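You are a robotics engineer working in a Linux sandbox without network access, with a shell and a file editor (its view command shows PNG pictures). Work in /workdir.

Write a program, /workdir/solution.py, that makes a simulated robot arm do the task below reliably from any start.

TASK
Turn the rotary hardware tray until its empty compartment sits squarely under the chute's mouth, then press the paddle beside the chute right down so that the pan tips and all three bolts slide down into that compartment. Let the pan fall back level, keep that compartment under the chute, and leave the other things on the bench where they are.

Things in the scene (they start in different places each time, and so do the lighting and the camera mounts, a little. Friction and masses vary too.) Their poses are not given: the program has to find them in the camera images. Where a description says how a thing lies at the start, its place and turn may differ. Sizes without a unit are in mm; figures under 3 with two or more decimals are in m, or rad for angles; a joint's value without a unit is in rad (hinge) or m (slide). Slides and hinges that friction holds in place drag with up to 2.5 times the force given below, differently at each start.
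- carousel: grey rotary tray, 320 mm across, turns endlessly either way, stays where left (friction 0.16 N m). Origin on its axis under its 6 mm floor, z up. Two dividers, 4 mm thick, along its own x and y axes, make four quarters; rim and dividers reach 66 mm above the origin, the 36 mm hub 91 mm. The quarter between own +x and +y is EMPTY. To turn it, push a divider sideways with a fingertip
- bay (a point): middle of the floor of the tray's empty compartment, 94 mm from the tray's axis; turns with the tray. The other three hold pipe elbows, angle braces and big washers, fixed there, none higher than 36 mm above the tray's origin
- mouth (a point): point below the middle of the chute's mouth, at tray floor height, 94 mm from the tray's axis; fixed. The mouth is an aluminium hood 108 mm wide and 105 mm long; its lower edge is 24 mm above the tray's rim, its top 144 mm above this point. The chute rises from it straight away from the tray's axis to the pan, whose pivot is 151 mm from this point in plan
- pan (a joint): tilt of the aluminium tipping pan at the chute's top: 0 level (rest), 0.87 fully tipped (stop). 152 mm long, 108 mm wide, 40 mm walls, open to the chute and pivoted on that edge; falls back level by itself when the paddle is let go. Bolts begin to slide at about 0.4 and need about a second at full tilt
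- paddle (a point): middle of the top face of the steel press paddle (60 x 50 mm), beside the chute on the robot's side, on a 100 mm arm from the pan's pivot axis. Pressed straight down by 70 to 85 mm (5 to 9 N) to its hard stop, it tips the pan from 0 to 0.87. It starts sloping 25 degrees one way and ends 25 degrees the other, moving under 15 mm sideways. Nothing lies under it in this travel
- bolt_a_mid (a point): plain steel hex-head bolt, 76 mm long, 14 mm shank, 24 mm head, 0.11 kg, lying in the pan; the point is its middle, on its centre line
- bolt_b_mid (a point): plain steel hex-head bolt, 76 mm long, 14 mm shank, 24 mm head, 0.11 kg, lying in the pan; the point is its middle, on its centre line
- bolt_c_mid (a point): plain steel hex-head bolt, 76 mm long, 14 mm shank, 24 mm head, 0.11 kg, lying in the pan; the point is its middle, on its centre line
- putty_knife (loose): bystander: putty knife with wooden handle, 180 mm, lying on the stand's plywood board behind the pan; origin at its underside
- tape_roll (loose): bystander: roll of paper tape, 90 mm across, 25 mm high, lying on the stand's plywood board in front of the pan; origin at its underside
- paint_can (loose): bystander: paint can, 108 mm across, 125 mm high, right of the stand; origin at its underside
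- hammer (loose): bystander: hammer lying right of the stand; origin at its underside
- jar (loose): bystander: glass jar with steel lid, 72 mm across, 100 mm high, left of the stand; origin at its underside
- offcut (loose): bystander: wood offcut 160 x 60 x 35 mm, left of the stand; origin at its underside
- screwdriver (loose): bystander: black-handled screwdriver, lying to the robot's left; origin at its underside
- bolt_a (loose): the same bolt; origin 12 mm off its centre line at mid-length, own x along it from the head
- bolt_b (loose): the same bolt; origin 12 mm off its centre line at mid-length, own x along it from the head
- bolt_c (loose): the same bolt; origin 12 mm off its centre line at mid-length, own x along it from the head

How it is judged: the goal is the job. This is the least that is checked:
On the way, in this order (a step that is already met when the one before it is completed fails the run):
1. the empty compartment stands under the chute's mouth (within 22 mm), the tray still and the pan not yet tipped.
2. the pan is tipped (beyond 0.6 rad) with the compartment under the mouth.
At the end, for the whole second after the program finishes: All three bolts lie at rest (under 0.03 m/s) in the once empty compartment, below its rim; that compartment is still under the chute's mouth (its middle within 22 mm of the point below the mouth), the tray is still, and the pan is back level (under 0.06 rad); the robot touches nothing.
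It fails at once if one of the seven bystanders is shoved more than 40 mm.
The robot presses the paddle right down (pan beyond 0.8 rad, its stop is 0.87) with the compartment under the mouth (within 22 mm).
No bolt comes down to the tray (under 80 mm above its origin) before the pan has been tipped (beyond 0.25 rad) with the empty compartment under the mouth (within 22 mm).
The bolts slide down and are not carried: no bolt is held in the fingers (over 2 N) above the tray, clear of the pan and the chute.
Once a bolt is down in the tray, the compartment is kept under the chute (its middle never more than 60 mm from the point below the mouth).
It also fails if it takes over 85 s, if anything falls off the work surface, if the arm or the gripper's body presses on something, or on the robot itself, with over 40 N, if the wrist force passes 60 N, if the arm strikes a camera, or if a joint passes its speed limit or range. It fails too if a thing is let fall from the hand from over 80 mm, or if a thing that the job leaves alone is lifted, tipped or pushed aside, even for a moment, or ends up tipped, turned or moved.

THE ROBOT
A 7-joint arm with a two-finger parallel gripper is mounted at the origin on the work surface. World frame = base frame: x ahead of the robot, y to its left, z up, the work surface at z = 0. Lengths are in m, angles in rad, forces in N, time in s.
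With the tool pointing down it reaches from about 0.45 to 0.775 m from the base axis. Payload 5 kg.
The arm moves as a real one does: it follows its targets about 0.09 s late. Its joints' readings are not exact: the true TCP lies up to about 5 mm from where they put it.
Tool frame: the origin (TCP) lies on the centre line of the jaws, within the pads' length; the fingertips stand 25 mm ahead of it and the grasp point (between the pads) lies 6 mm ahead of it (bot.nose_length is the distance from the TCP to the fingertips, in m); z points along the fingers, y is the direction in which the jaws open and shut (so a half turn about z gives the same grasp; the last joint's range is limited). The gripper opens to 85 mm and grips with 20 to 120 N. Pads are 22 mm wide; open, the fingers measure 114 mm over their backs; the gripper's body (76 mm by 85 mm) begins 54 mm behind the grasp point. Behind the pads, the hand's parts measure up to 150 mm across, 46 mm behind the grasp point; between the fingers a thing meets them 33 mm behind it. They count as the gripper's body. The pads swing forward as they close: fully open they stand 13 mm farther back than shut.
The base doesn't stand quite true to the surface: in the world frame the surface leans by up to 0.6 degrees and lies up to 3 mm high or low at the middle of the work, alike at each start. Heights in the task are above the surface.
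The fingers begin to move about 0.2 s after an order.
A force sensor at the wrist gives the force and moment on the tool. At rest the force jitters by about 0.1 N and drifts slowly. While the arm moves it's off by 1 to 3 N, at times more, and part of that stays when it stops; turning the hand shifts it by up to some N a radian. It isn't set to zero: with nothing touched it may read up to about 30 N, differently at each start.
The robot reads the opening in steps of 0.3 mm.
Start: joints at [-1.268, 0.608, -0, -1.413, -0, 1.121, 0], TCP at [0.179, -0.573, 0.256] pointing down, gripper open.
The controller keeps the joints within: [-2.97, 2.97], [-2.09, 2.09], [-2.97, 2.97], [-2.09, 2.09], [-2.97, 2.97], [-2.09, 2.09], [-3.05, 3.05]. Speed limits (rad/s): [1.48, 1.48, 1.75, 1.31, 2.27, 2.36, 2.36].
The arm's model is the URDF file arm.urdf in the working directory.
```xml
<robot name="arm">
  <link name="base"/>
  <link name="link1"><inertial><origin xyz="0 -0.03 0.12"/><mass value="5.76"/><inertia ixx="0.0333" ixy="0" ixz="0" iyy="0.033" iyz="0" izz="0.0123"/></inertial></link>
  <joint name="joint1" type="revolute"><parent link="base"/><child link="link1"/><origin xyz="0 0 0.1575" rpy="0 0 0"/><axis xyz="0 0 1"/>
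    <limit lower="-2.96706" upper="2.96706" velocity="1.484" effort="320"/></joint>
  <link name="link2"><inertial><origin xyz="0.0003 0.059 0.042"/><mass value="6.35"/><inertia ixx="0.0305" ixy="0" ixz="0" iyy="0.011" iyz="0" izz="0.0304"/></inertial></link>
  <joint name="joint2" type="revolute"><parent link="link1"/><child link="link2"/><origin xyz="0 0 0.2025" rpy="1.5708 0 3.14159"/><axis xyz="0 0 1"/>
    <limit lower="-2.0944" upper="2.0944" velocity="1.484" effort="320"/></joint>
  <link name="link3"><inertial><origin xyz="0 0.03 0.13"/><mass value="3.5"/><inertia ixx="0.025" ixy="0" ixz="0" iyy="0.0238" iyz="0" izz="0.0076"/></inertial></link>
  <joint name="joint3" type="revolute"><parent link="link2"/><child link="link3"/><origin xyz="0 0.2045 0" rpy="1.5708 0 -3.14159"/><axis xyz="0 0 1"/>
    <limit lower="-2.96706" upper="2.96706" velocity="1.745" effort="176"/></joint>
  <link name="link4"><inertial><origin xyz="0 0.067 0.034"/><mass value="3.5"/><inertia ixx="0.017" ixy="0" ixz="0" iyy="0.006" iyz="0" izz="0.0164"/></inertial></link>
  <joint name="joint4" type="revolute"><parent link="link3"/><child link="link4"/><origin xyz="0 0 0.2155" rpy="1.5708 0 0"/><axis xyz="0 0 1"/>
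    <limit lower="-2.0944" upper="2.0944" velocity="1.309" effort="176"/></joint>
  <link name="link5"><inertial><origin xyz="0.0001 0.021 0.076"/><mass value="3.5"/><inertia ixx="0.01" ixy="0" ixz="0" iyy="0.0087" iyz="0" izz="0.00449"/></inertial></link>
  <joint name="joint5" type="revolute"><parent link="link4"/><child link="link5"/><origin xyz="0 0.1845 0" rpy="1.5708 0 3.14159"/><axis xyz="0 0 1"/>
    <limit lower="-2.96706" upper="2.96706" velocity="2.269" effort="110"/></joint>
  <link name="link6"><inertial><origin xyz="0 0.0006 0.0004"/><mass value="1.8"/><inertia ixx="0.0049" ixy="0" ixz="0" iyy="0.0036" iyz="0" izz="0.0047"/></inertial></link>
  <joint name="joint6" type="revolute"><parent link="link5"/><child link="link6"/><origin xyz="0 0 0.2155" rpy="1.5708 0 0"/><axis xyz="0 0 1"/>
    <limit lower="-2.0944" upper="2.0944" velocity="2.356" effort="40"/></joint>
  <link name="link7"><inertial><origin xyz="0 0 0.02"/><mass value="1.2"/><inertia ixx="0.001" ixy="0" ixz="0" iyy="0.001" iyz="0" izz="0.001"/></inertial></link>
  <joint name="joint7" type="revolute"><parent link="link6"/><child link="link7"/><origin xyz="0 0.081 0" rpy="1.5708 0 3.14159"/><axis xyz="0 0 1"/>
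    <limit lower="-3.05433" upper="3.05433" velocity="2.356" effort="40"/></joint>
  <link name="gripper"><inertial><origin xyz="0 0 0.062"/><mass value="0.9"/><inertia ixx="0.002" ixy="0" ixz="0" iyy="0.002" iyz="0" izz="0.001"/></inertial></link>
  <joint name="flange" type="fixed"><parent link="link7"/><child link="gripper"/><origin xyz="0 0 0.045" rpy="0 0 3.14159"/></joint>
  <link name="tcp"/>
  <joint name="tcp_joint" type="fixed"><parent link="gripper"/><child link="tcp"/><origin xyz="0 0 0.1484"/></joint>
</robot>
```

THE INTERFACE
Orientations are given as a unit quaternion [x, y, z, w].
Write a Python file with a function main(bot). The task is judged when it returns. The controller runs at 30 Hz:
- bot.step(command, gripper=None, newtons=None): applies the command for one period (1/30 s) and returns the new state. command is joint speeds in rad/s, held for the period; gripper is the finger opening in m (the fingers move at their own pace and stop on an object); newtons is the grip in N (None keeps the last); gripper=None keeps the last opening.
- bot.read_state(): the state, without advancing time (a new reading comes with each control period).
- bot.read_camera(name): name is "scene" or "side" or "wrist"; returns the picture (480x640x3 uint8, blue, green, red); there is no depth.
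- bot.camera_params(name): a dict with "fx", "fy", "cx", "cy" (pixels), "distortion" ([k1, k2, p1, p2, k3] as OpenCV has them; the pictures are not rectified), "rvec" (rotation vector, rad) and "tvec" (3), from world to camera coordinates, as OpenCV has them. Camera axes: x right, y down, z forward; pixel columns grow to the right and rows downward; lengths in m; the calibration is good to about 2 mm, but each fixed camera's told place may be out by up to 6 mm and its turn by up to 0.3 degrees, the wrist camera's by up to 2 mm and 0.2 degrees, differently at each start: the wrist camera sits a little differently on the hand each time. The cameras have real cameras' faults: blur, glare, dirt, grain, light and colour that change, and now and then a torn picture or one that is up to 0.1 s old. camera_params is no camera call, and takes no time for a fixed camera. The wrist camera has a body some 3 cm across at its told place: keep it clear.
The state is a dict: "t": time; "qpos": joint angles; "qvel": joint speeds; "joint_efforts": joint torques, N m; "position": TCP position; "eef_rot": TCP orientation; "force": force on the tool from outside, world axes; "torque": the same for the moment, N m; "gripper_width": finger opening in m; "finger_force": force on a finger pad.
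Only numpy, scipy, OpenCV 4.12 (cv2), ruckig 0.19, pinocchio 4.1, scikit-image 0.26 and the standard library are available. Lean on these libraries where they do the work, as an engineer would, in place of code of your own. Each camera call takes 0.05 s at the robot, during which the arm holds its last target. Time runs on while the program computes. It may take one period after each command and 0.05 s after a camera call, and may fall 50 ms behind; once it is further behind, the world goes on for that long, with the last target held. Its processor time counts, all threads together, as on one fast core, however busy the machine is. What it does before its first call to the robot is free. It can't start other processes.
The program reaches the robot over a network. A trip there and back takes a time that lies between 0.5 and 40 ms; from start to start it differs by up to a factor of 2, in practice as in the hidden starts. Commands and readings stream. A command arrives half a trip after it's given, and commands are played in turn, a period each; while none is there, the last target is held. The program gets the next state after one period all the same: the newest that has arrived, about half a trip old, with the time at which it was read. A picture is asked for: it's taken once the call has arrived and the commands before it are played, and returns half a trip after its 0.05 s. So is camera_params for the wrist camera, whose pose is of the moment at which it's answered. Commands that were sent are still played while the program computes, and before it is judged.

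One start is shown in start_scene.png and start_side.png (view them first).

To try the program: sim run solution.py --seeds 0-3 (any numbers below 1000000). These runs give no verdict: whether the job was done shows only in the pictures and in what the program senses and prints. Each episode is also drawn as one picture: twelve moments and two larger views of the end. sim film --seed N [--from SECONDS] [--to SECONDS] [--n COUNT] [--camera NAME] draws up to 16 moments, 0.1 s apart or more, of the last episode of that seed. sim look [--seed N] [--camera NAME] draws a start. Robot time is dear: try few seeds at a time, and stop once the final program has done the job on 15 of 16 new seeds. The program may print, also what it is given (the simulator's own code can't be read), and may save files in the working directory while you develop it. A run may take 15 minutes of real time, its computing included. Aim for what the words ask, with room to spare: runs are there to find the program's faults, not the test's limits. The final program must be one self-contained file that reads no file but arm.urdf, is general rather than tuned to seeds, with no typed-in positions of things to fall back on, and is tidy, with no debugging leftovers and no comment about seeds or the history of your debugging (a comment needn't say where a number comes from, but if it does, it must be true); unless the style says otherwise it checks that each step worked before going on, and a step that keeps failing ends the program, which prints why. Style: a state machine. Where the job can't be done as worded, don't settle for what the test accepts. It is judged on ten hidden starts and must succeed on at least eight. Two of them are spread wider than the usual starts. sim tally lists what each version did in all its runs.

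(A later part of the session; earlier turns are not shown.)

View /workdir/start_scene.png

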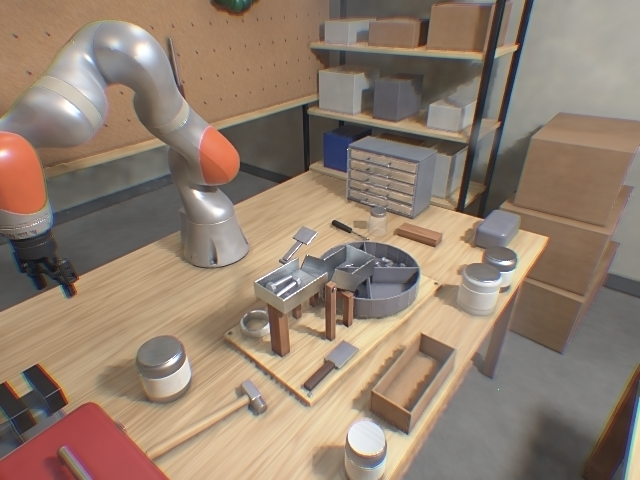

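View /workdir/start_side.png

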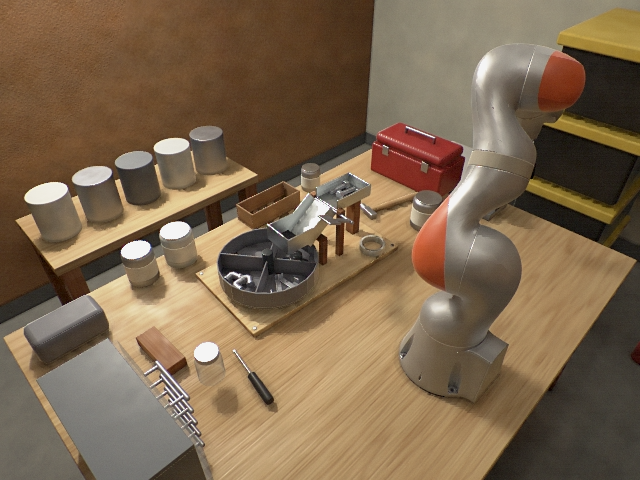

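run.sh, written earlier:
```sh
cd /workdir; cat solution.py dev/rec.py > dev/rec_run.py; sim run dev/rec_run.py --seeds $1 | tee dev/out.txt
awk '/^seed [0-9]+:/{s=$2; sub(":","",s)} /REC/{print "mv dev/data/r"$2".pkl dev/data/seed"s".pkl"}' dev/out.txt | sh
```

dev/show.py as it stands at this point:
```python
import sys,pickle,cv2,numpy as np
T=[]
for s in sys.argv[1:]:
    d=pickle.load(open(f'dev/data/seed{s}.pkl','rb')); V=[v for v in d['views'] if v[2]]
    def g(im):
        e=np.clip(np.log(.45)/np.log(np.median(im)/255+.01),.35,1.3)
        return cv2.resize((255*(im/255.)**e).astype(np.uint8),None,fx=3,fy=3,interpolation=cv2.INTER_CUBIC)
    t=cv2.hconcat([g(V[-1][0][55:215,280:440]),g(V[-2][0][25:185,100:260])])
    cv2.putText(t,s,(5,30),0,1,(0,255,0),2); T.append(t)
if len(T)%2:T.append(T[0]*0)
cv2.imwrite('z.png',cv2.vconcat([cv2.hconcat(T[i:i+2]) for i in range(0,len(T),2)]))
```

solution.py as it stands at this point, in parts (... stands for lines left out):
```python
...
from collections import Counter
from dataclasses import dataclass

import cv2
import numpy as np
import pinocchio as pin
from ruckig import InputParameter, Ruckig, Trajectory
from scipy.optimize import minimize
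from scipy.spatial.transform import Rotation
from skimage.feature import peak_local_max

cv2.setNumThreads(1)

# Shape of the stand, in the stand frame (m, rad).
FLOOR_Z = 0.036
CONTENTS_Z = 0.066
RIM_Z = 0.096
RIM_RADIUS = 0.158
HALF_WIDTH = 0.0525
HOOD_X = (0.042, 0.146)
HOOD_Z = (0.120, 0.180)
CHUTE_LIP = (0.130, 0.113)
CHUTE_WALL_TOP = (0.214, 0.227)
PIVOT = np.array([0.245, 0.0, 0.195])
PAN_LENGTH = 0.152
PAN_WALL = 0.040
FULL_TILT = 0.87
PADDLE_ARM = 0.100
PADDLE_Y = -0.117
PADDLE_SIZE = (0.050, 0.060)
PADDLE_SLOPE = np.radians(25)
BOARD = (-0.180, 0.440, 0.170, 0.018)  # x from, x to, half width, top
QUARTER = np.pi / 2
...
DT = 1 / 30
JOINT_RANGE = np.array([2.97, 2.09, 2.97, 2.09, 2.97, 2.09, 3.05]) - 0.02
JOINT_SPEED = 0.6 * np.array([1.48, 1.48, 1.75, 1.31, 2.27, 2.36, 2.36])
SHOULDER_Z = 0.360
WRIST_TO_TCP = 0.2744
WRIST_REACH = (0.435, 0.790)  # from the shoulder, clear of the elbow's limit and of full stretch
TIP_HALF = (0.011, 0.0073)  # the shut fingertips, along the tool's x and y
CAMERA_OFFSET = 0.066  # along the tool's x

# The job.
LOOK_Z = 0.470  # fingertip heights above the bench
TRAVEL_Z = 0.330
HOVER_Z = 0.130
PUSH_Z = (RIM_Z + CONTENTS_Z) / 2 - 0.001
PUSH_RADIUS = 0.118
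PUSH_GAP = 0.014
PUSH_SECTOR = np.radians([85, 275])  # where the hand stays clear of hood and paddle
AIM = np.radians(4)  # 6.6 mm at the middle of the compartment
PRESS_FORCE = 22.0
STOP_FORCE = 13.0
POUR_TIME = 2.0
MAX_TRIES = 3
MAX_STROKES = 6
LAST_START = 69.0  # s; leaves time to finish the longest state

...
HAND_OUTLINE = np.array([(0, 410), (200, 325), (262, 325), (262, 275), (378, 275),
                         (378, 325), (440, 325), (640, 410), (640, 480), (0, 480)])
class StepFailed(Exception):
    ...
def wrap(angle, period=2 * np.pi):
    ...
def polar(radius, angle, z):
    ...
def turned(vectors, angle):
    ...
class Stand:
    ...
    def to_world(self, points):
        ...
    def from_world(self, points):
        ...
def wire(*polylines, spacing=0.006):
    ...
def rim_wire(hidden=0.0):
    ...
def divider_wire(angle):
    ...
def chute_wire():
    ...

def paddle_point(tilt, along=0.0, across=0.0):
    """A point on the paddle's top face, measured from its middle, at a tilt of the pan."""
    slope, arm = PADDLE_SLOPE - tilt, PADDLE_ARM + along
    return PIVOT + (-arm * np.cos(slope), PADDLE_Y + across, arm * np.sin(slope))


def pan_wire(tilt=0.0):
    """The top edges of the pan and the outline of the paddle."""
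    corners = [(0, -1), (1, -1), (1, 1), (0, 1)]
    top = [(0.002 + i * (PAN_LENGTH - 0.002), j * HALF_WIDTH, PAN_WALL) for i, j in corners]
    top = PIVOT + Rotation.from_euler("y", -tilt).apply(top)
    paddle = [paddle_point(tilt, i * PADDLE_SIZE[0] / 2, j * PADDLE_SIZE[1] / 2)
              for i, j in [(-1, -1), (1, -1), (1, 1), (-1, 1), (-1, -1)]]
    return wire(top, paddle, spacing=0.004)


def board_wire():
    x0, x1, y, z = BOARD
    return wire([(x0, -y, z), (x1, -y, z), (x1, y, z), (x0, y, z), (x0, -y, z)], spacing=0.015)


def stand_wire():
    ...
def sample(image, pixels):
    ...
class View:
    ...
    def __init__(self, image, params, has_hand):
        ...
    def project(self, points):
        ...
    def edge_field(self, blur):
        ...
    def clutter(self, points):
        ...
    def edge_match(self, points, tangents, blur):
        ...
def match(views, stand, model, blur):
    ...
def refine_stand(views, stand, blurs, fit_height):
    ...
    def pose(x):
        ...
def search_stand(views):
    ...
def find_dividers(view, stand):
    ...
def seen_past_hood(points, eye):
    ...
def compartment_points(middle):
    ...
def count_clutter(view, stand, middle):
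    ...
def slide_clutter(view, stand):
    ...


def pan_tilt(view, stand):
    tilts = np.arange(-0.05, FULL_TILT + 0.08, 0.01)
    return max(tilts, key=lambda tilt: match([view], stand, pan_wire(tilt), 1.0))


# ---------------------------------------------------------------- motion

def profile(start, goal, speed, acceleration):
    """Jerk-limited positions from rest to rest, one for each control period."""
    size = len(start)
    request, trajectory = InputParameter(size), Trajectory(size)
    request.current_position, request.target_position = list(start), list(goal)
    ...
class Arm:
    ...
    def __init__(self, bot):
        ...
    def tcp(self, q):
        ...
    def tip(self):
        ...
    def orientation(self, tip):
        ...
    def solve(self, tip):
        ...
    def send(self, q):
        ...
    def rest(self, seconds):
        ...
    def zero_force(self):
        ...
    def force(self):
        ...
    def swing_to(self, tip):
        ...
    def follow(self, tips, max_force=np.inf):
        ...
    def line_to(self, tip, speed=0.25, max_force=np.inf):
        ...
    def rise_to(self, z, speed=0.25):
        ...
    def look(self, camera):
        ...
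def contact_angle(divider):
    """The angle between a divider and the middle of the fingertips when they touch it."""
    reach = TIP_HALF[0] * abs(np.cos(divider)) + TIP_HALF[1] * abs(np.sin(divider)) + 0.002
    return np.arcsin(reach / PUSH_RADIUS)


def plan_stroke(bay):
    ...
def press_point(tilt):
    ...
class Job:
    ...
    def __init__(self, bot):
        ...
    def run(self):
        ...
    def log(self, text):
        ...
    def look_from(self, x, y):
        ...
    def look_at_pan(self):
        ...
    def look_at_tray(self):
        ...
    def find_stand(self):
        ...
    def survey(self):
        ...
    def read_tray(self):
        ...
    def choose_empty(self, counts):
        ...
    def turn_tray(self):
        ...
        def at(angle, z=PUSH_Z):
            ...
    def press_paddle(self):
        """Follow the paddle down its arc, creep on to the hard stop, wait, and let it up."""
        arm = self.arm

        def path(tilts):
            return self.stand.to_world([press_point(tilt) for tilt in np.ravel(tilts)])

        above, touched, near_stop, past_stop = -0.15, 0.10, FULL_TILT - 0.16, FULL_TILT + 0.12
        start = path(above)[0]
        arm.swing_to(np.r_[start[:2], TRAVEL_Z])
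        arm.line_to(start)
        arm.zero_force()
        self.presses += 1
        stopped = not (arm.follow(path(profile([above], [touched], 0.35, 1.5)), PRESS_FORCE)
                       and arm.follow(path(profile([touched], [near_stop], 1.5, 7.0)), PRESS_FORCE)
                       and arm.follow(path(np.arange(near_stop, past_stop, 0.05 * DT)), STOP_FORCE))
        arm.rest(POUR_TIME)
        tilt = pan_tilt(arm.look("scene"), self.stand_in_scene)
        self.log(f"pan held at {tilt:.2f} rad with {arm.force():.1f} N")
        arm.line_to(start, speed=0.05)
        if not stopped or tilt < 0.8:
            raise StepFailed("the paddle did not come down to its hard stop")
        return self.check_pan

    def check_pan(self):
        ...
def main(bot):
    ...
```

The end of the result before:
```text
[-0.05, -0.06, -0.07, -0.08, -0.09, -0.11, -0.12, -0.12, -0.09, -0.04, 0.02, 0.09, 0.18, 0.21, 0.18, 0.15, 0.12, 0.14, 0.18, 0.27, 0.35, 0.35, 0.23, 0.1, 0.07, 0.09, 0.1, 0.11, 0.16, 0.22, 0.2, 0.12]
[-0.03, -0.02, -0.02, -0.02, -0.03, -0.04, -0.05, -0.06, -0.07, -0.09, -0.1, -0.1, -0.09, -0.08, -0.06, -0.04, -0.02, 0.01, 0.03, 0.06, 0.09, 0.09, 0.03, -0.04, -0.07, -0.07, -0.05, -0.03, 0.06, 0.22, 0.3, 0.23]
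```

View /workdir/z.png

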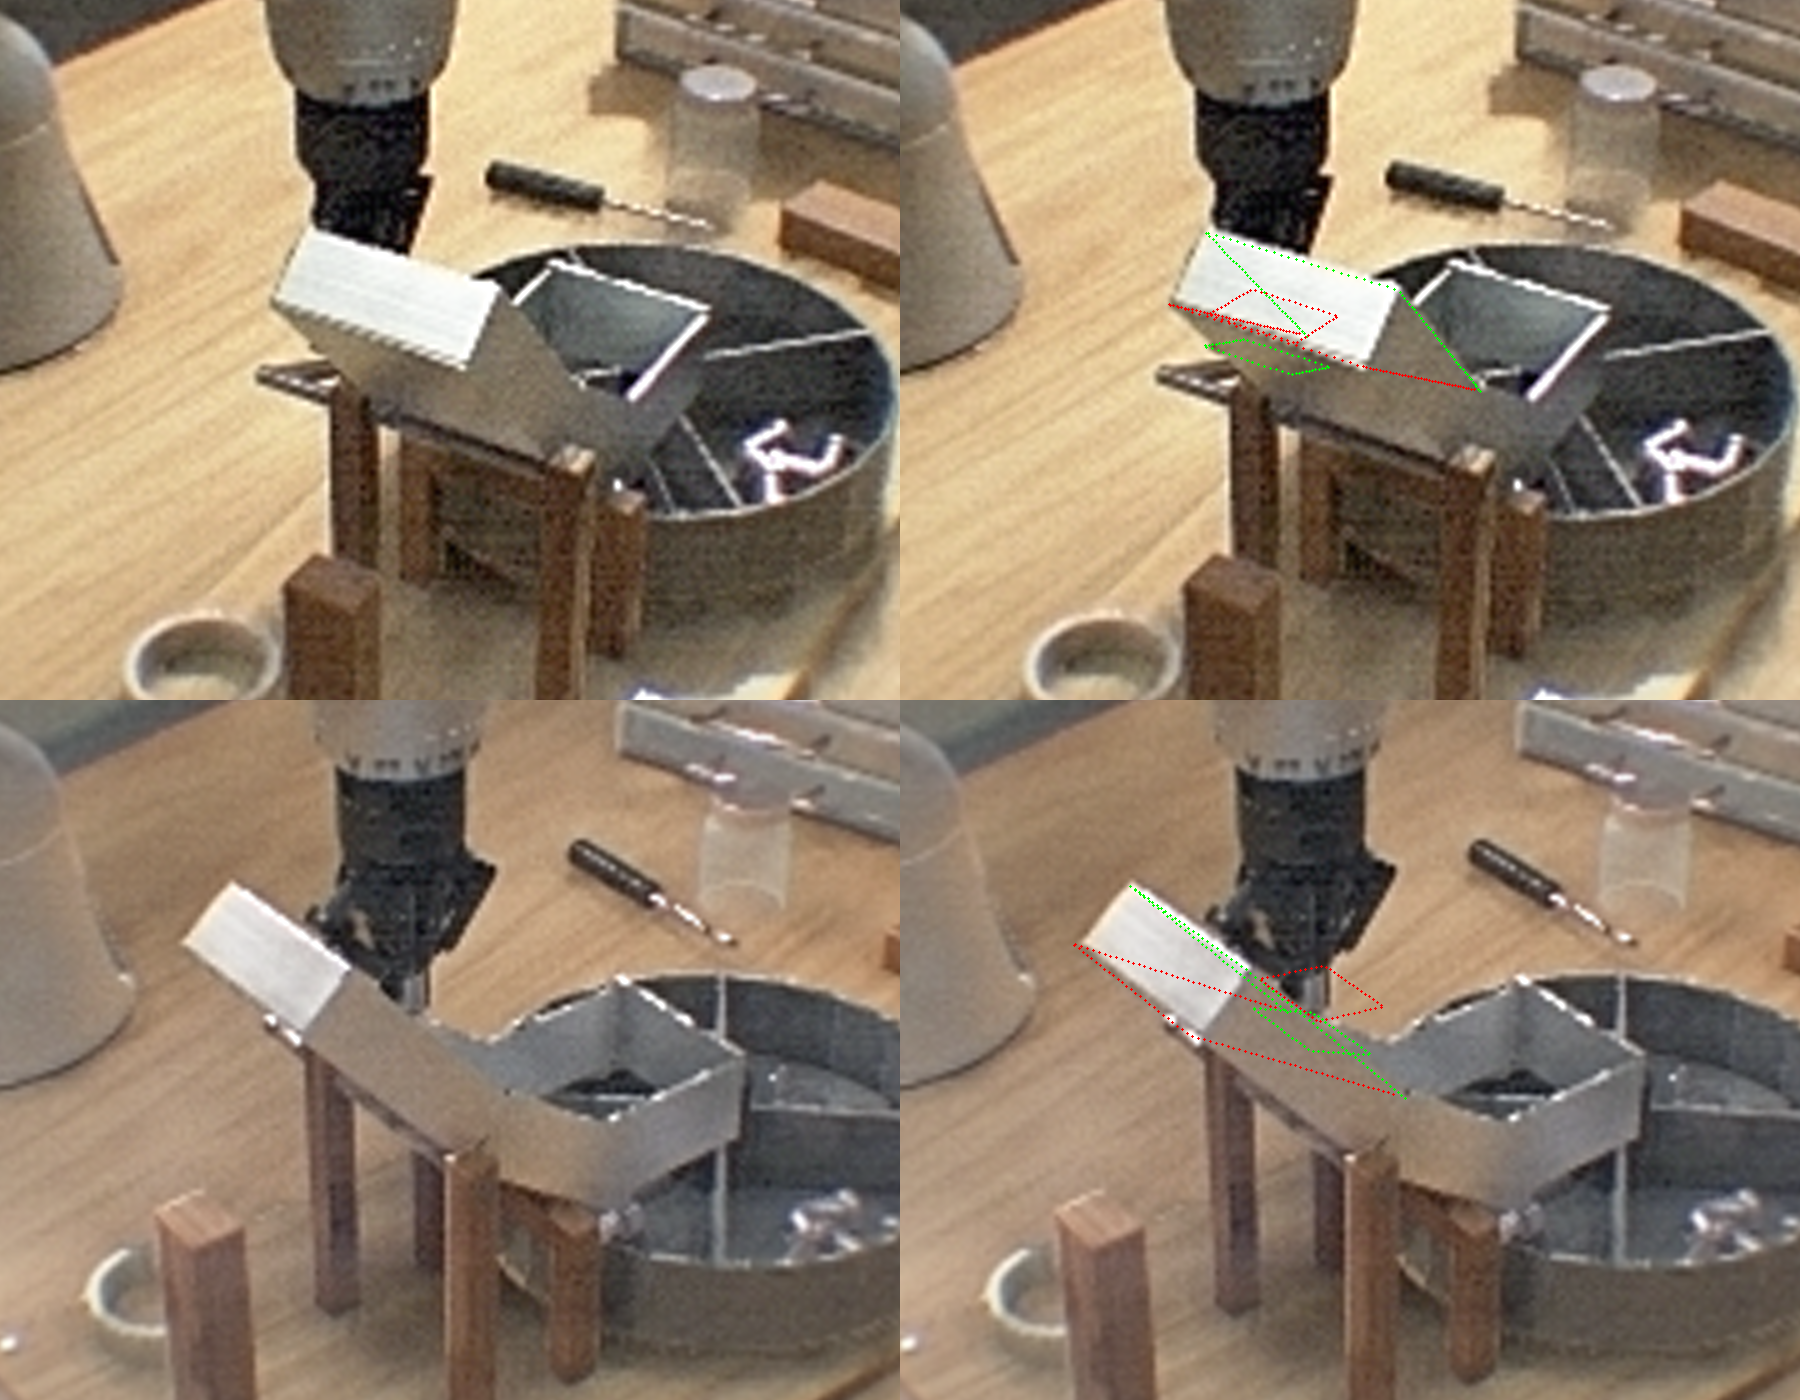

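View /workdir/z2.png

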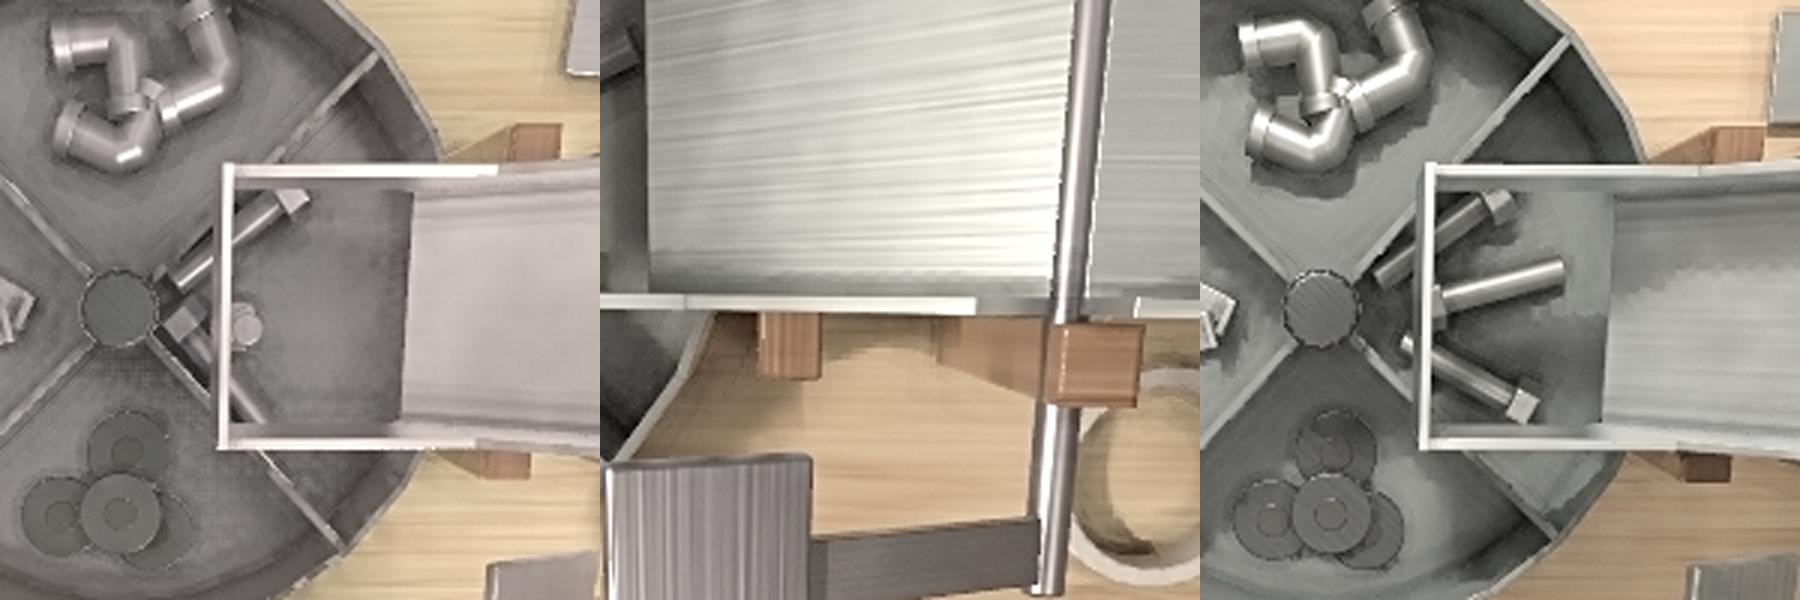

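```bash
cd /workdir; python3 - <<'E'
s=open('solution.py').read()
def rep(a,b):
    global s
    assert s.count(a)==1,a
    s=s.replace(a,b)
a=s.index("def pan_wire");b=s.index("def board_wire")
s=s[:a]+'''def pan_outline(corners, tilt):
    """Corners given as (length, side, height) shares of the pan, at a tilt."""
    points = np.array(corners) * (PAN_LENGTH, HALF_WIDTH, PAN_WALL)
    return PIVOT + Rotation.from_euler("y", -tilt).apply(points)


def pan_wire():
    """The top edges of the level pan and the outline of the paddle."""
    top = pan_outline([(0, -1, 1), (1, -1, 1), (1, 1, 1), (0, 1, 1)], 0.0)
    paddle = [paddle_point(0.0, i * PADDLE_SIZE[0] / 2, j * PADDLE_SIZE[1] / 2)
              for i, j in [(-1, -1), (1, -1), (1, 1), (-1, 1), (-1, -1)]]
    return wire(top, paddle, spacing=0.004)


def pan_back_wire(tilt):
    """The pan's back wall and the top of its far side: the scene camera sees them at any tilt."""
    corners = [(0.5, 1, 1), (1, 1, 1), (1, -1, 1), (1, -1, 0), (1, 1, 0), (1, 1, 1)]
    return wire(pan_outline(corners, tilt), spacing=0.004)


'''+s[b:]
rep("pan_wire(tilt), 1.0","pan_back_wire(tilt), 1.0")
a=s.index("        above, touched");b=s.index("        arm.rest(POUR_TIME)")
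s=s[:a]+'''        above, sliding, slid = -0.15, 0.33, 0.48
        near_stop, past_stop = FULL_TILT - 0.16, FULL_TILT + 0.12
        start = path(above)[0]
        arm.swing_to(np.r_[start[:2], TRAVEL_Z])
        arm.line_to(start)
        arm.zero_force()
        self.presses += 1
        tilts = np.vstack([profile([above], [sliding], 0.4, 1.5), profile([sliding], [slid], 0.04, 1.5),
                           profile([slid], [near_stop], 0.4, 1.5)])
        stopped = not (arm.follow(path(tilts), PRESS_FORCE)
                       and arm.follow(path(np.arange(near_stop, past_stop, 0.05 * DT)), STOP_FORCE))
'''+s[b:]
rep("PRESS_FORCE = 22.0","PRESS_FORCE = 18.0")
open('solution.py','w').write(s)
E
python3 - <<'E'
import sys,pickle; sys.path.insert(0,'.')
from solution import *
for s in range(8):
  try: d=pickle.load(open(f'dev/data/seed{s}.pkl','rb'))
  except: continue
  V=[View(*v[:3]) for v in d['views'] if not v[2]]
  st,_=search_stand(V[:2]);st,_=refine_stand([V[0]],st,(1.5,1),False)
  for v in V[:1]+V[2:]:
    ts=np.arange(-.05,.95,.01);sc=np.array([match([v],st,pan_back_wire(t),1.0) for t in ts]);t=ts[sc.argmax()]
    print(s,t.round(2),sc.max().round(2),sc[abs(ts-t)>.12].max().round(2))
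E
```

```text
0 -0.01 0.53 0.17
1 -0.01 0.56 0.27
2 -0.01 0.49 0.15
3 0.02 0.46 0.05
5 0.0 0.6 0.18
5 0.88 0.56 0.25
5 0.88 0.56 0.25
5 0.88 0.56 0.25
6 0.0 0.28 0.1
6 0.89 0.58 0.12
6 -0.01 0.33 0.03
7 0.0 0.41 0.08
```

```bash
cd /workdir; sh dev/run.sh 8-13; python3 dev/show.py 8 9 10 11 12 13; cat > dev/f.py <<'E'
import pickle,numpy as np,sys
np.set_printoptions(linewidth=200,suppress=True)
for s in sys.argv[1:]:
    L=pickle.load(open(f'dev/data/seed{s}.pkl','rb'))['log'];j=np.argmax(L[:,6]-L[0,6]);i=j
    while L[i,3]<.275:i-=1
    print(s,(L[i:i+190:6,6]-L[i,6]).round(1))
E
python3 dev/f.py 8 9 10 11 12 13
```

View /workdir/z.png

```text
seed 8: ran (48.84 s, 0.8 s of it while the program computed)
  peaks (forces smoothed over 0.04 s; joint_speed as a share of its limit): {'wrist_N': 21.05, 'joint_speed': 0.6}
  printed:
    REC 078060229
    [  0.0 s] stand near [0.581 0.28  0.   ], match 0.28
    [  5.4 s] stand at [ 0.588   0.286  -0.0015], yaw -96.1, match 0.46
    [  6.5 s] bay 178.0 deg from the mouth, dividers 0.68, clutter [0.66 0.38 0.   0.68]
    [ 18.3 s] bay 31.0 deg from the mouth, dividers 0.68, clutter [0.62 0.67 0.02 0.6 ]
    [ 27.3 s] bay -2.5 deg from the mouth, dividers 0.69, clutter [0.6  0.5  0.02 0.61]
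    [ 41.3 s] pan held at 0.87 rad with 21.0 N
    [ 45.6 s] pan at 0.01 rad, clutter 0.000 against 0.180 when full
    [ 47.3 s] bay -2.0 deg from the mouth, dividers 0.69, clutter [0.61 0.52 0.47 0.61]
    [ 47.3 s] done
seed 9: ran (37.94 s, 0.76 s of it while the program computed)
  peaks (forces smoothed over 0.04 s; joint_speed as a share of its limit): {'wrist_N': 21.55, 'joint_speed': 0.6}
  printed:
    REC 138225277
    [  0.0 s] stand near [0.549 0.211 0.   ], match 0.36
    [  5.2 s] stand at [ 0.5587  0.2011 -0.0008], yaw -89.4, match 0.53
    [  6.3 s] bay 82.5 deg from the mouth, dividers 0.70, clutter [0.58 0.02 0.66 0.59]
    [ 16.6 s] bay -3.0 deg from the mouth, dividers 0.69, clutter [0.38 0.11 0.61 0.57]
    [ 30.4 s] pan held at 0.88 rad with 21.5 N
    [ 34.7 s] pan at -0.01 rad, clutter 0.000 against 0.166 when full
    [ 36.4 s] bay -3.0 deg from the mouth, dividers 0.71, clutter [0.37 0.48 0.6  0.56]
    [ 36.4 s] done
seed 10: ran (36.74 s, 0.66 s of it while the program computed)
  peaks (forces smoothed over 0.04 s; joint_speed as a share of its limit): {'wrist_N': 21.86, 'joint_speed': 0.6}
  printed:
    REC 262339960
    [  0.0 s] stand near [0.499 0.096 0.   ], match 0.35
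    [  5.0 s] stand at [ 0.4993  0.0925 -0.0024], yaw -78.5, match 0.55
    [  5.9 s] bay -68.0 deg from the mouth, dividers 0.82, clutter [0.72 0.55 0.5  0.03]
    [ 15.7 s] bay 1.0 deg from the mouth, dividers 0.70, clutter [0.64 0.61 0.49 0.05]
    [ 29.0 s] pan held at 0.88 rad with 22.0 N
    [ 33.4 s] pan at -0.01 rad, clutter 0.000 against 0.159 when full
    [ 35.2 s] bay 1.0 deg from the mouth, dividers 0.70, clutter [0.63 0.59 0.49 0.76]
    [ 35.2 s] done
seed 11: ran (36.63 s, 0.72 s of it while the program computed)
  peaks (forces smoothed over 0.04 s; joint_speed as a share of its limit): {'wrist_N': 20.93, 'joint_speed': 0.6}
  printed:
    REC 159723147
    [  0.0 s] stand near [0.562 0.15  0.   ], match 0.30
    [  5.1 s] stand at [ 0.5603  0.1518 -0.0023], yaw -100.1, match 0.49
    [  6.0 s] bay 59.0 deg from the mouth, dividers 0.77, clutter [0.49 0.   0.56 0.58]
    [ 15.6 s] bay -2.5 deg from the mouth, dividers 0.66, clutter [0.33 0.02 0.62 0.59]
    [ 29.1 s] pan held at 0.89 rad with 20.8 N
    [ 33.4 s] pan at 0.01 rad, clutter 0.000 against 0.175 when full
    [ 35.1 s] bay -2.5 deg from the mouth, dividers 0.69, clutter [0.32 0.47 0.62 0.59]
    [ 35.1 s] done
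seed 12: ran (38.62 s, 0.72 s of it while the program computed)
  peaks (forces smoothed over 0.04 s; joint_speed as a share of its limit): {'wrist_N': 20.61, 'joint_speed': 0.6}
  printed:
    REC 173781711
    [  0.0 s] stand near [0.577 0.059 0.   ], match 0.34
    [  4.9 s] stand at [0.5729 0.064  0.0008], yaw -88.9, match 0.57
    [  5.8 s] bay 119.5 deg from the mouth, dividers 0.77, clutter [0.35 0.   0.7  0.74]
    [ 17.0 s] bay -1.5 deg from the mouth, dividers 0.68, clutter [0.59 0.24 0.78 0.78]
    [ 30.9 s] pan held at 0.89 rad with 20.6 N
    [ 35.4 s] pan at 0.01 rad, clutter 0.001 against 0.247 when full
    [ 37.1 s] bay -1.5 deg from the mouth, dividers 0.71, clutter [0.55 0.74 0.8  0.78]
    [ 37.1 s] done
seed 13: ran (46.98 s, 0.76 s of it while the program computed)
  peaks (forces smoothed over 0.04 s; joint_speed as a share of its limit): {'wrist_N': 20.46, 'joint_speed': 0.6}
  printed:
    REC 271234759
    [  0.0 s] stand near [0.538 0.243 0.   ], match 0.35
    [  5.3 s] stand at [ 0.5444  0.241  -0.0013], yaw -93.6, match 0.52
    [  6.3 s] bay -130.0 deg from the mouth, dividers 0.69, clutter [0.74 0.65 0.38 0.  ]
    [ 16.9 s] bay -29.5 deg from the mouth, dividers 0.74, clutter [0.67 0.42 0.45 0.16]
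    [ 25.6 s] bay 2.0 deg from the mouth, dividers 0.75, clutter [0.75 0.43 0.51 0.24]
    [ 39.4 s] pan held at 0.88 rad with 20.4 N
    [ 43.8 s] pan at 0.00 rad, clutter 0.000 against 0.151 when full
    [ 45.5 s] bay 2.0 deg from the mouth, dividers 0.75, clutter [0.75 0.43 0.52 0.76]
    [ 45.5 s] done
seed 8 drawn, picture: /workdir/pics/film_23_8.png
seed 9 drawn, picture: /workdir/pics/film_23_9.png
seed 10 drawn, picture: /workdir/pics/film_23_10.png
seed 11 drawn, picture: /workdir/pics/film_23_11.png
seed 12 drawn, picture: /workdir/pics/film_23_12.png
seed 13 drawn, picture: /workdir/pics/film_23_13.png
6 run
8 [ 0.  -0.8  6.2  6.4  6.2  4.3  1.6  1.5  1.4  1.2  1.5  1.3  1.5  1.5  1.6  1.5  1.5  1.5  1.5  1.8  1.8  1.7  1.6  1.4  1.4  1.6  1.5  1.6  1.4  0.7  0.9  0.3]
9 [ 0.  -0.8  7.2  6.2  6.1  4.7  1.9  1.6  1.5  1.2  1.5  1.4  1.8  1.5  1.5  1.6  1.6  1.7  1.5  1.7  1.7  1.6  1.6  1.7  1.5  1.5  1.4  1.6  1.6  0.8  0.9  0.7]
10 [0.  0.  6.8 6.5 6.4 5.3 2.6 1.7 2.  1.7 1.8 1.8 1.9 1.7 1.9 1.8 1.8 1.8 1.8 1.8 1.8 1.8 1.9 1.9 1.9 1.9 1.6 2.  1.6 1.4 1.1 0.9]
11 [ 0.  -0.   8.   7.5  7.4  6.1  4.2  2.1  2.1  2.2  2.   2.1  2.2  2.3  2.3  2.2  2.2  2.4  2.3  2.2  2.2  2.2  2.3  2.2  2.1  2.1  2.1  2.3  2.   1.4  1.5  0.9]
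12 [ 0.  -0.1  7.6  7.6  6.5  4.6  2.1  2.   2.2  1.9  2.1  2.3  2.2  2.4  2.   1.9  2.   2.2  2.3  2.1  2.2  1.9  2.   2.2  2.1  2.4  2.   2.3  1.9  2.3  0.7  1.2]
13 [ 0.  -1.3  5.9  6.   4.9  4.4  2.4  1.3  0.9  1.   1.   1.3  1.1  1.3  1.3  1.   1.1  1.   1.2  1.   1.4  1.4  1.4  1.3  1.1  1.2  0.9  1.5  1.7  0.7  0.5 -0. ]
```

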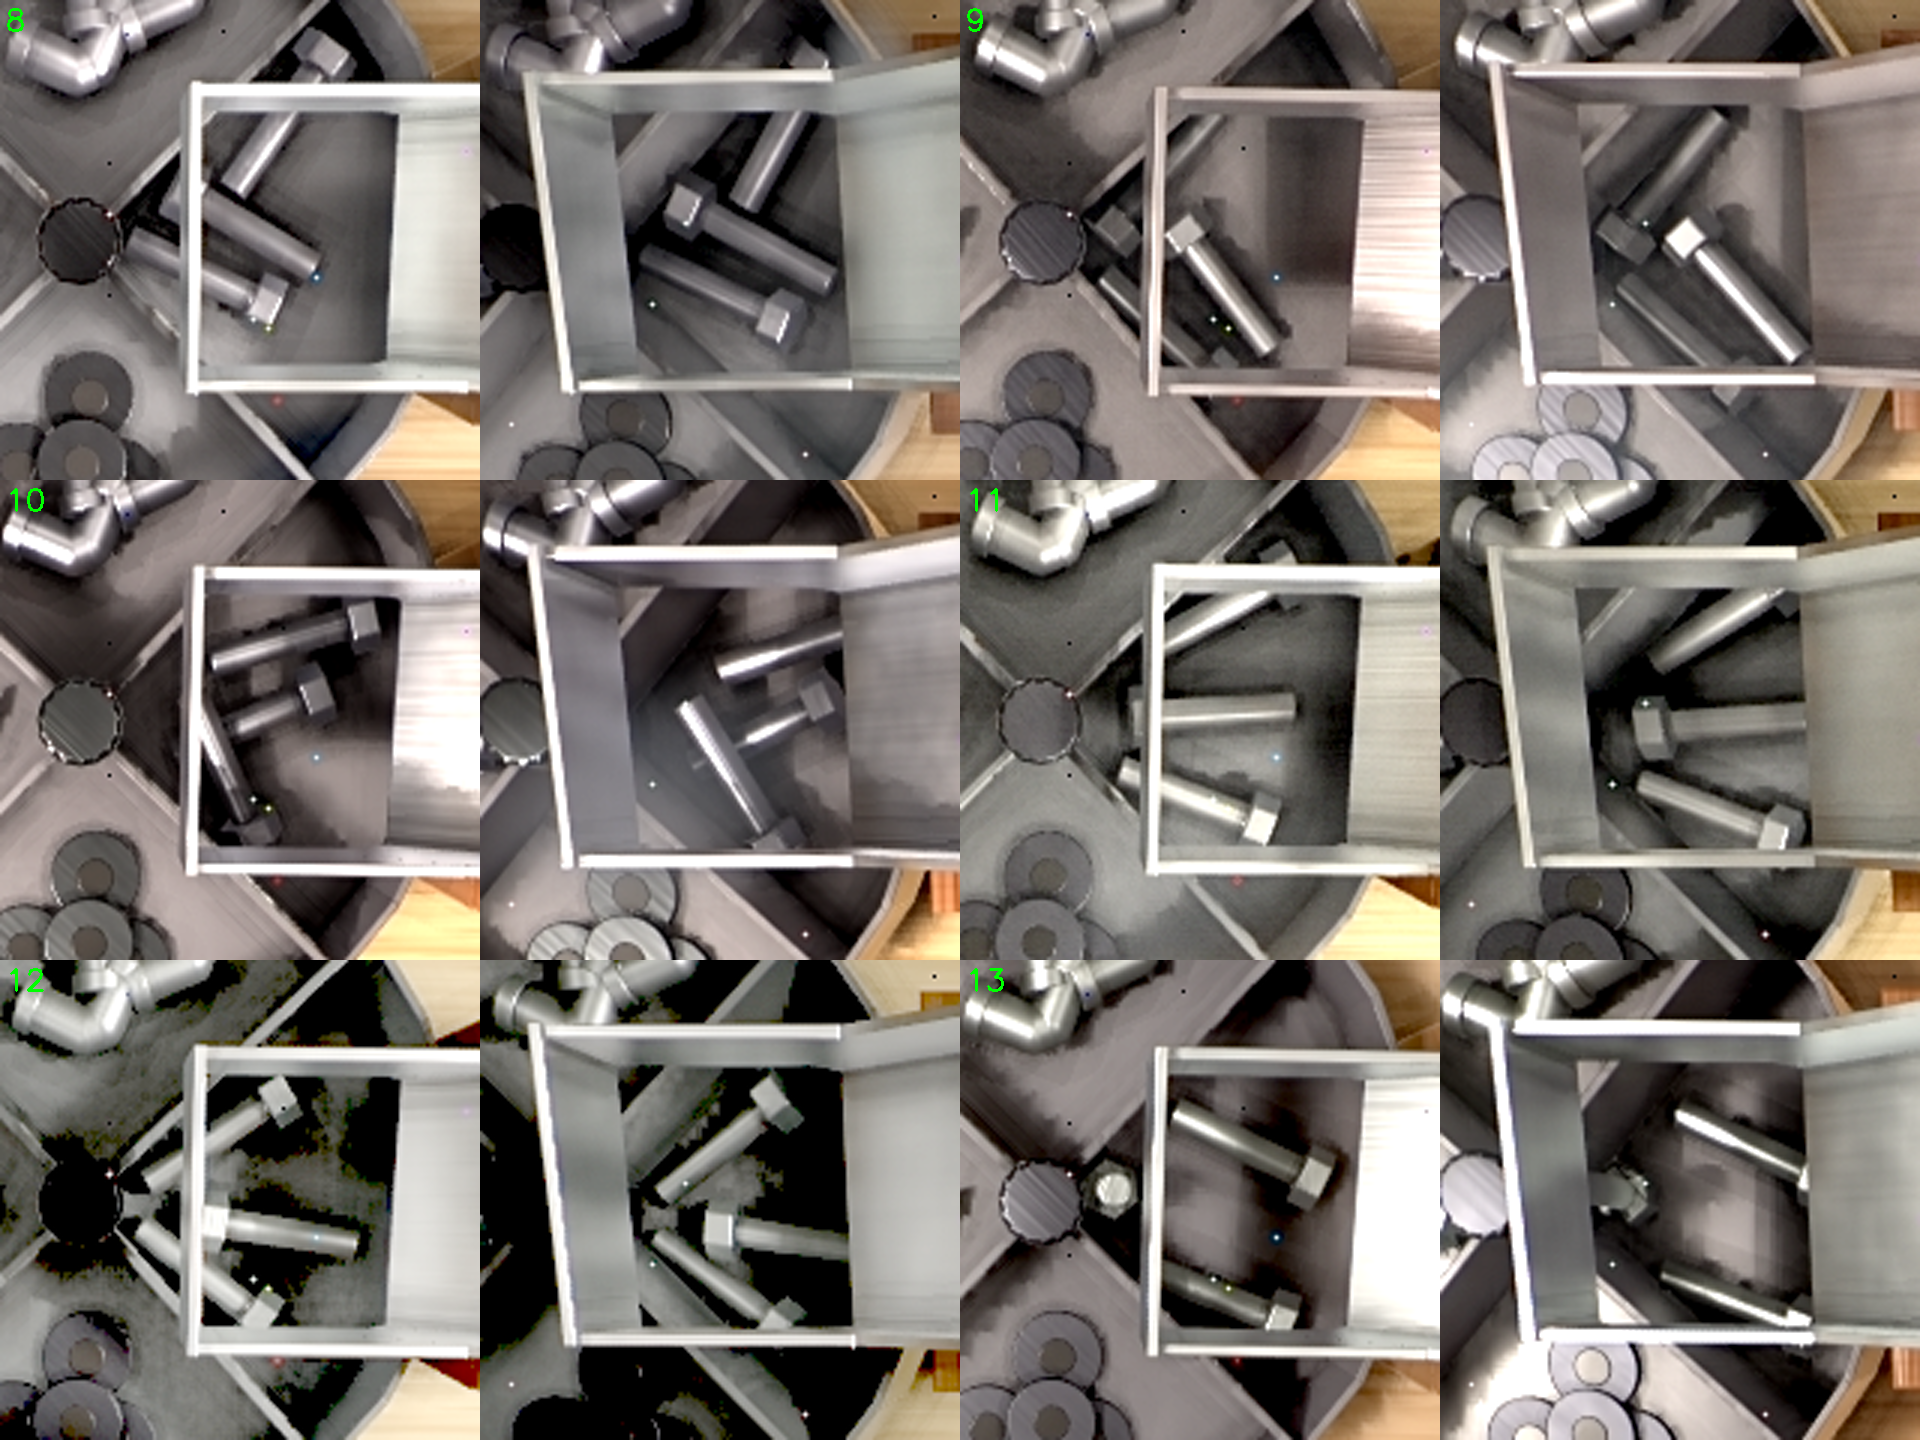

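```bash
cd /workdir; python3 - <<'E'
s=open('solution.py').read()
def rep(a,b):
    global s
    assert s.count(a)==1,a
    s=s.replace(a,b)
rep('''        above, sliding, slid = -0.15, 0.33, 0.48
        near_stop, past_stop = FULL_TILT - 0.16, FULL_TILT + 0.12
''','''        above, near_stop, past_stop = -0.15, FULL_TILT - 0.16, FULL_TILT + 0.12
''')
a=s.index("        tilts = np.vstack");b=s.index("        arm.rest(POUR_TIME)")
s=s[:a]+'''        stopped = not (arm.follow(path(profile([above], [near_stop], TIP_RATE, 1.5)), PRESS_FORCE)
                       and arm.follow(path(np.arange(near_stop, past_stop, CREEP_RATE * DT)), STOP_FORCE))
'''+s[b:]
rep("PRESS_FORCE = 18.0\nSTOP_FORCE = 13.0","TIP_RATE = 0.4  # rad/s of the pan\nCREEP_RATE = 0.05\nPRESS_FORCE = 18.0  # N, limit while tipping\nSTOP_FORCE = 13.0  # N, tells the hard stop while creeping")
rep("PUSH_GAP = 0.014\n","PUSH_GAP = 0.011  # left behind a divider on the way down\nPUSH_LEAD = 0.005  # from the fingertips' edge to the middle of a pushed divider\n")
rep("abs(np.sin(divider)) + 0.002","abs(np.sin(divider)) + PUSH_LEAD")
rep("# ---------------------------------------------------------------- motion","# ---------------------------------------------------------------- motion")
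rep("import minimize","import minimize")
open('solution.py','w').write(s)
E
cat > dev/kin.py <<'E'
import sys; sys.path.insert(0,'.')
import solution as S
from solution import *
class Fake:
    nose_length=.025
    def __init__(s): s.q=np.array([-1.268,.608,0,-1.413,0,1.121,0]);s.t=0;s.Q=[];s.v=0
    def read_state(s): return dict(qpos=s.q,t=s.t,force=np.zeros(3))
    def step(s,v,**k): s.q=s.q+v*DT;s.t+=DT;s.Q.append(s.q);s.v=max(s.v,np.max(abs(v)/JOINT_SPEED*.6));return s.read_state()
S.Arm.look=lambda s,c:None; S.pan_tilt=lambda *a:.87; Job.log=lambda *a:None
for x in (.44,.5,.6,.68):
  for y in (-.05,.15,.36):
    for yaw in (-118,-62):
      b=Fake();j=Job(b);j.stand=Stand(np.array([x,y,0]),np.radians(yaw));j.arm.rise_to(TRAVEL_Z);j.arm.yaw=j.stand.yaw+QUARTER;msg='ok'
      try:
        j.look_at_pan();j.look_at_tray()
        for bay in (3.1,-3.1,2.3,-2.3):
            j.bay=bay;j.strokes=0;j.turn_tray();j.look_at_tray()
        try:j.press_paddle()
        except StepFailed as e:
            if 'hard' not in str(e): raise
        j.look_at_pan()
      except StepFailed as e: msg=str(e)
      lean=max(np.arccos(min(1,-j.arm.tcp(q).rotation[2,2])) for q in b.Q[::3] if j.arm.tcp(q).translation[2]<.3 ) 
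      print(x,y,yaw,msg,'speed %.2f lean %.0f'%(b.v,np.degrees(lean)),abs(np.array(b.Q)).max(0).round(2))
n=[]
for d in np.radians(np.arange(-180,180,.5)):
    k=0
    while abs(d)>np.radians(.7): d=wrap(d+plan_stroke(d)[2]);k+=1
    n.append(k)
print(np.bincount(n))
E
python3 dev/kin.py
```

```text
0.44 -0.05 -118 [ 0.263 -0.125  0.167] is out of reach speed 0.60 lean 24 [1.27 0.74 0.   2.07 0.   1.56 0.65]
0.44 -0.05 -62 ok speed 0.60 lean 22 [1.27 0.72 0.   2.04 0.   1.63 1.08]
0.44 0.15 -118 [0.262 0.072 0.235] is out of reach speed 0.60 lean 24 [1.27 0.78 0.   2.07 0.   1.63 1.07]
0.44 0.15 -62 ok speed 0.60 lean 17 [1.27 0.78 0.   2.03 0.   1.56 0.73]
0.44 0.36 -118 ok speed 0.60 lean 9 [1.27 0.98 0.   2.03 0.   1.6  1.38]
0.44 0.36 -62 ok speed 0.60 lean 0 [1.27 0.98 0.   1.99 0.   1.58 0.41]
0.5 -0.05 -118 ok speed 0.60 lean 16 [1.27 0.85 0.   2.03 0.   1.55 0.63]
0.5 -0.05 -62 ok speed 0.60 lean 10 [1.27 0.83 0.   2.03 0.   1.69 1.03]
0.5 0.15 -118 ok speed 0.60 lean 20 [1.27 0.89 0.   2.04 0.   1.58 1.01]
0.5 0.15 -62 ok speed 0.60 lean 6 [1.27 0.88 0.   2.02 0.   1.6  0.7 ]
0.5 0.36 -118 ok speed 0.60 lean 1 [1.27 1.1  0.   2.02 0.   1.65 1.31]
0.5 0.36 -62 ok speed 0.60 lean 0 [1.27 1.1  0.   1.83 0.   1.61 0.33]
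0.6 -0.05 -118 ok speed 0.60 lean 0 [1.27 1.06 0.   1.99 0.   1.6  0.6 ]
0.6 -0.05 -62 ok speed 0.60 lean 0 [1.27 1.03 0.   1.88 0.   1.75 0.95]
0.6 0.15 -118 ok speed 0.60 lean 1 [1.27 1.1  0.   2.02 0.   1.63 0.93]
0.6 0.15 -62 ok speed 0.60 lean 0 [1.27 1.1  0.   1.83 0.   1.74 0.67]
0.6 0.36 -118 ok speed 0.60 lean 9 [1.27 1.28 0.   1.81 0.   1.79 1.2 ]
0.6 0.36 -62 ok speed 0.60 lean 11 [1.27 1.28 0.   1.56 0.   1.73 0.34]
0.68 -0.05 -118 ok speed 0.60 lean 7 [1.27 1.28 0.   1.76 0.   1.7  0.59]
0.68 -0.05 -62 ok speed 0.60 lean 4 [1.27 1.28 0.   1.62 0.   1.73 0.91]
0.68 0.15 -118 ok speed 0.60 lean 10 [1.27 1.28 0.   1.8  0.   1.75 0.88]
0.68 0.15 -62 ok speed 0.60 lean 9 [1.27 1.28 0.   1.58 0.   1.74 0.65]
0.68 0.36 -118 ok speed 0.60 lean 23 [1.27 1.3  0.   1.59 0.   1.65 1.13]
0.68 0.36 -62 ok speed 0.60 lean 24 [1.27 1.3  0.   1.41 0.   1.74 0.35]
[  3 510 207]
```

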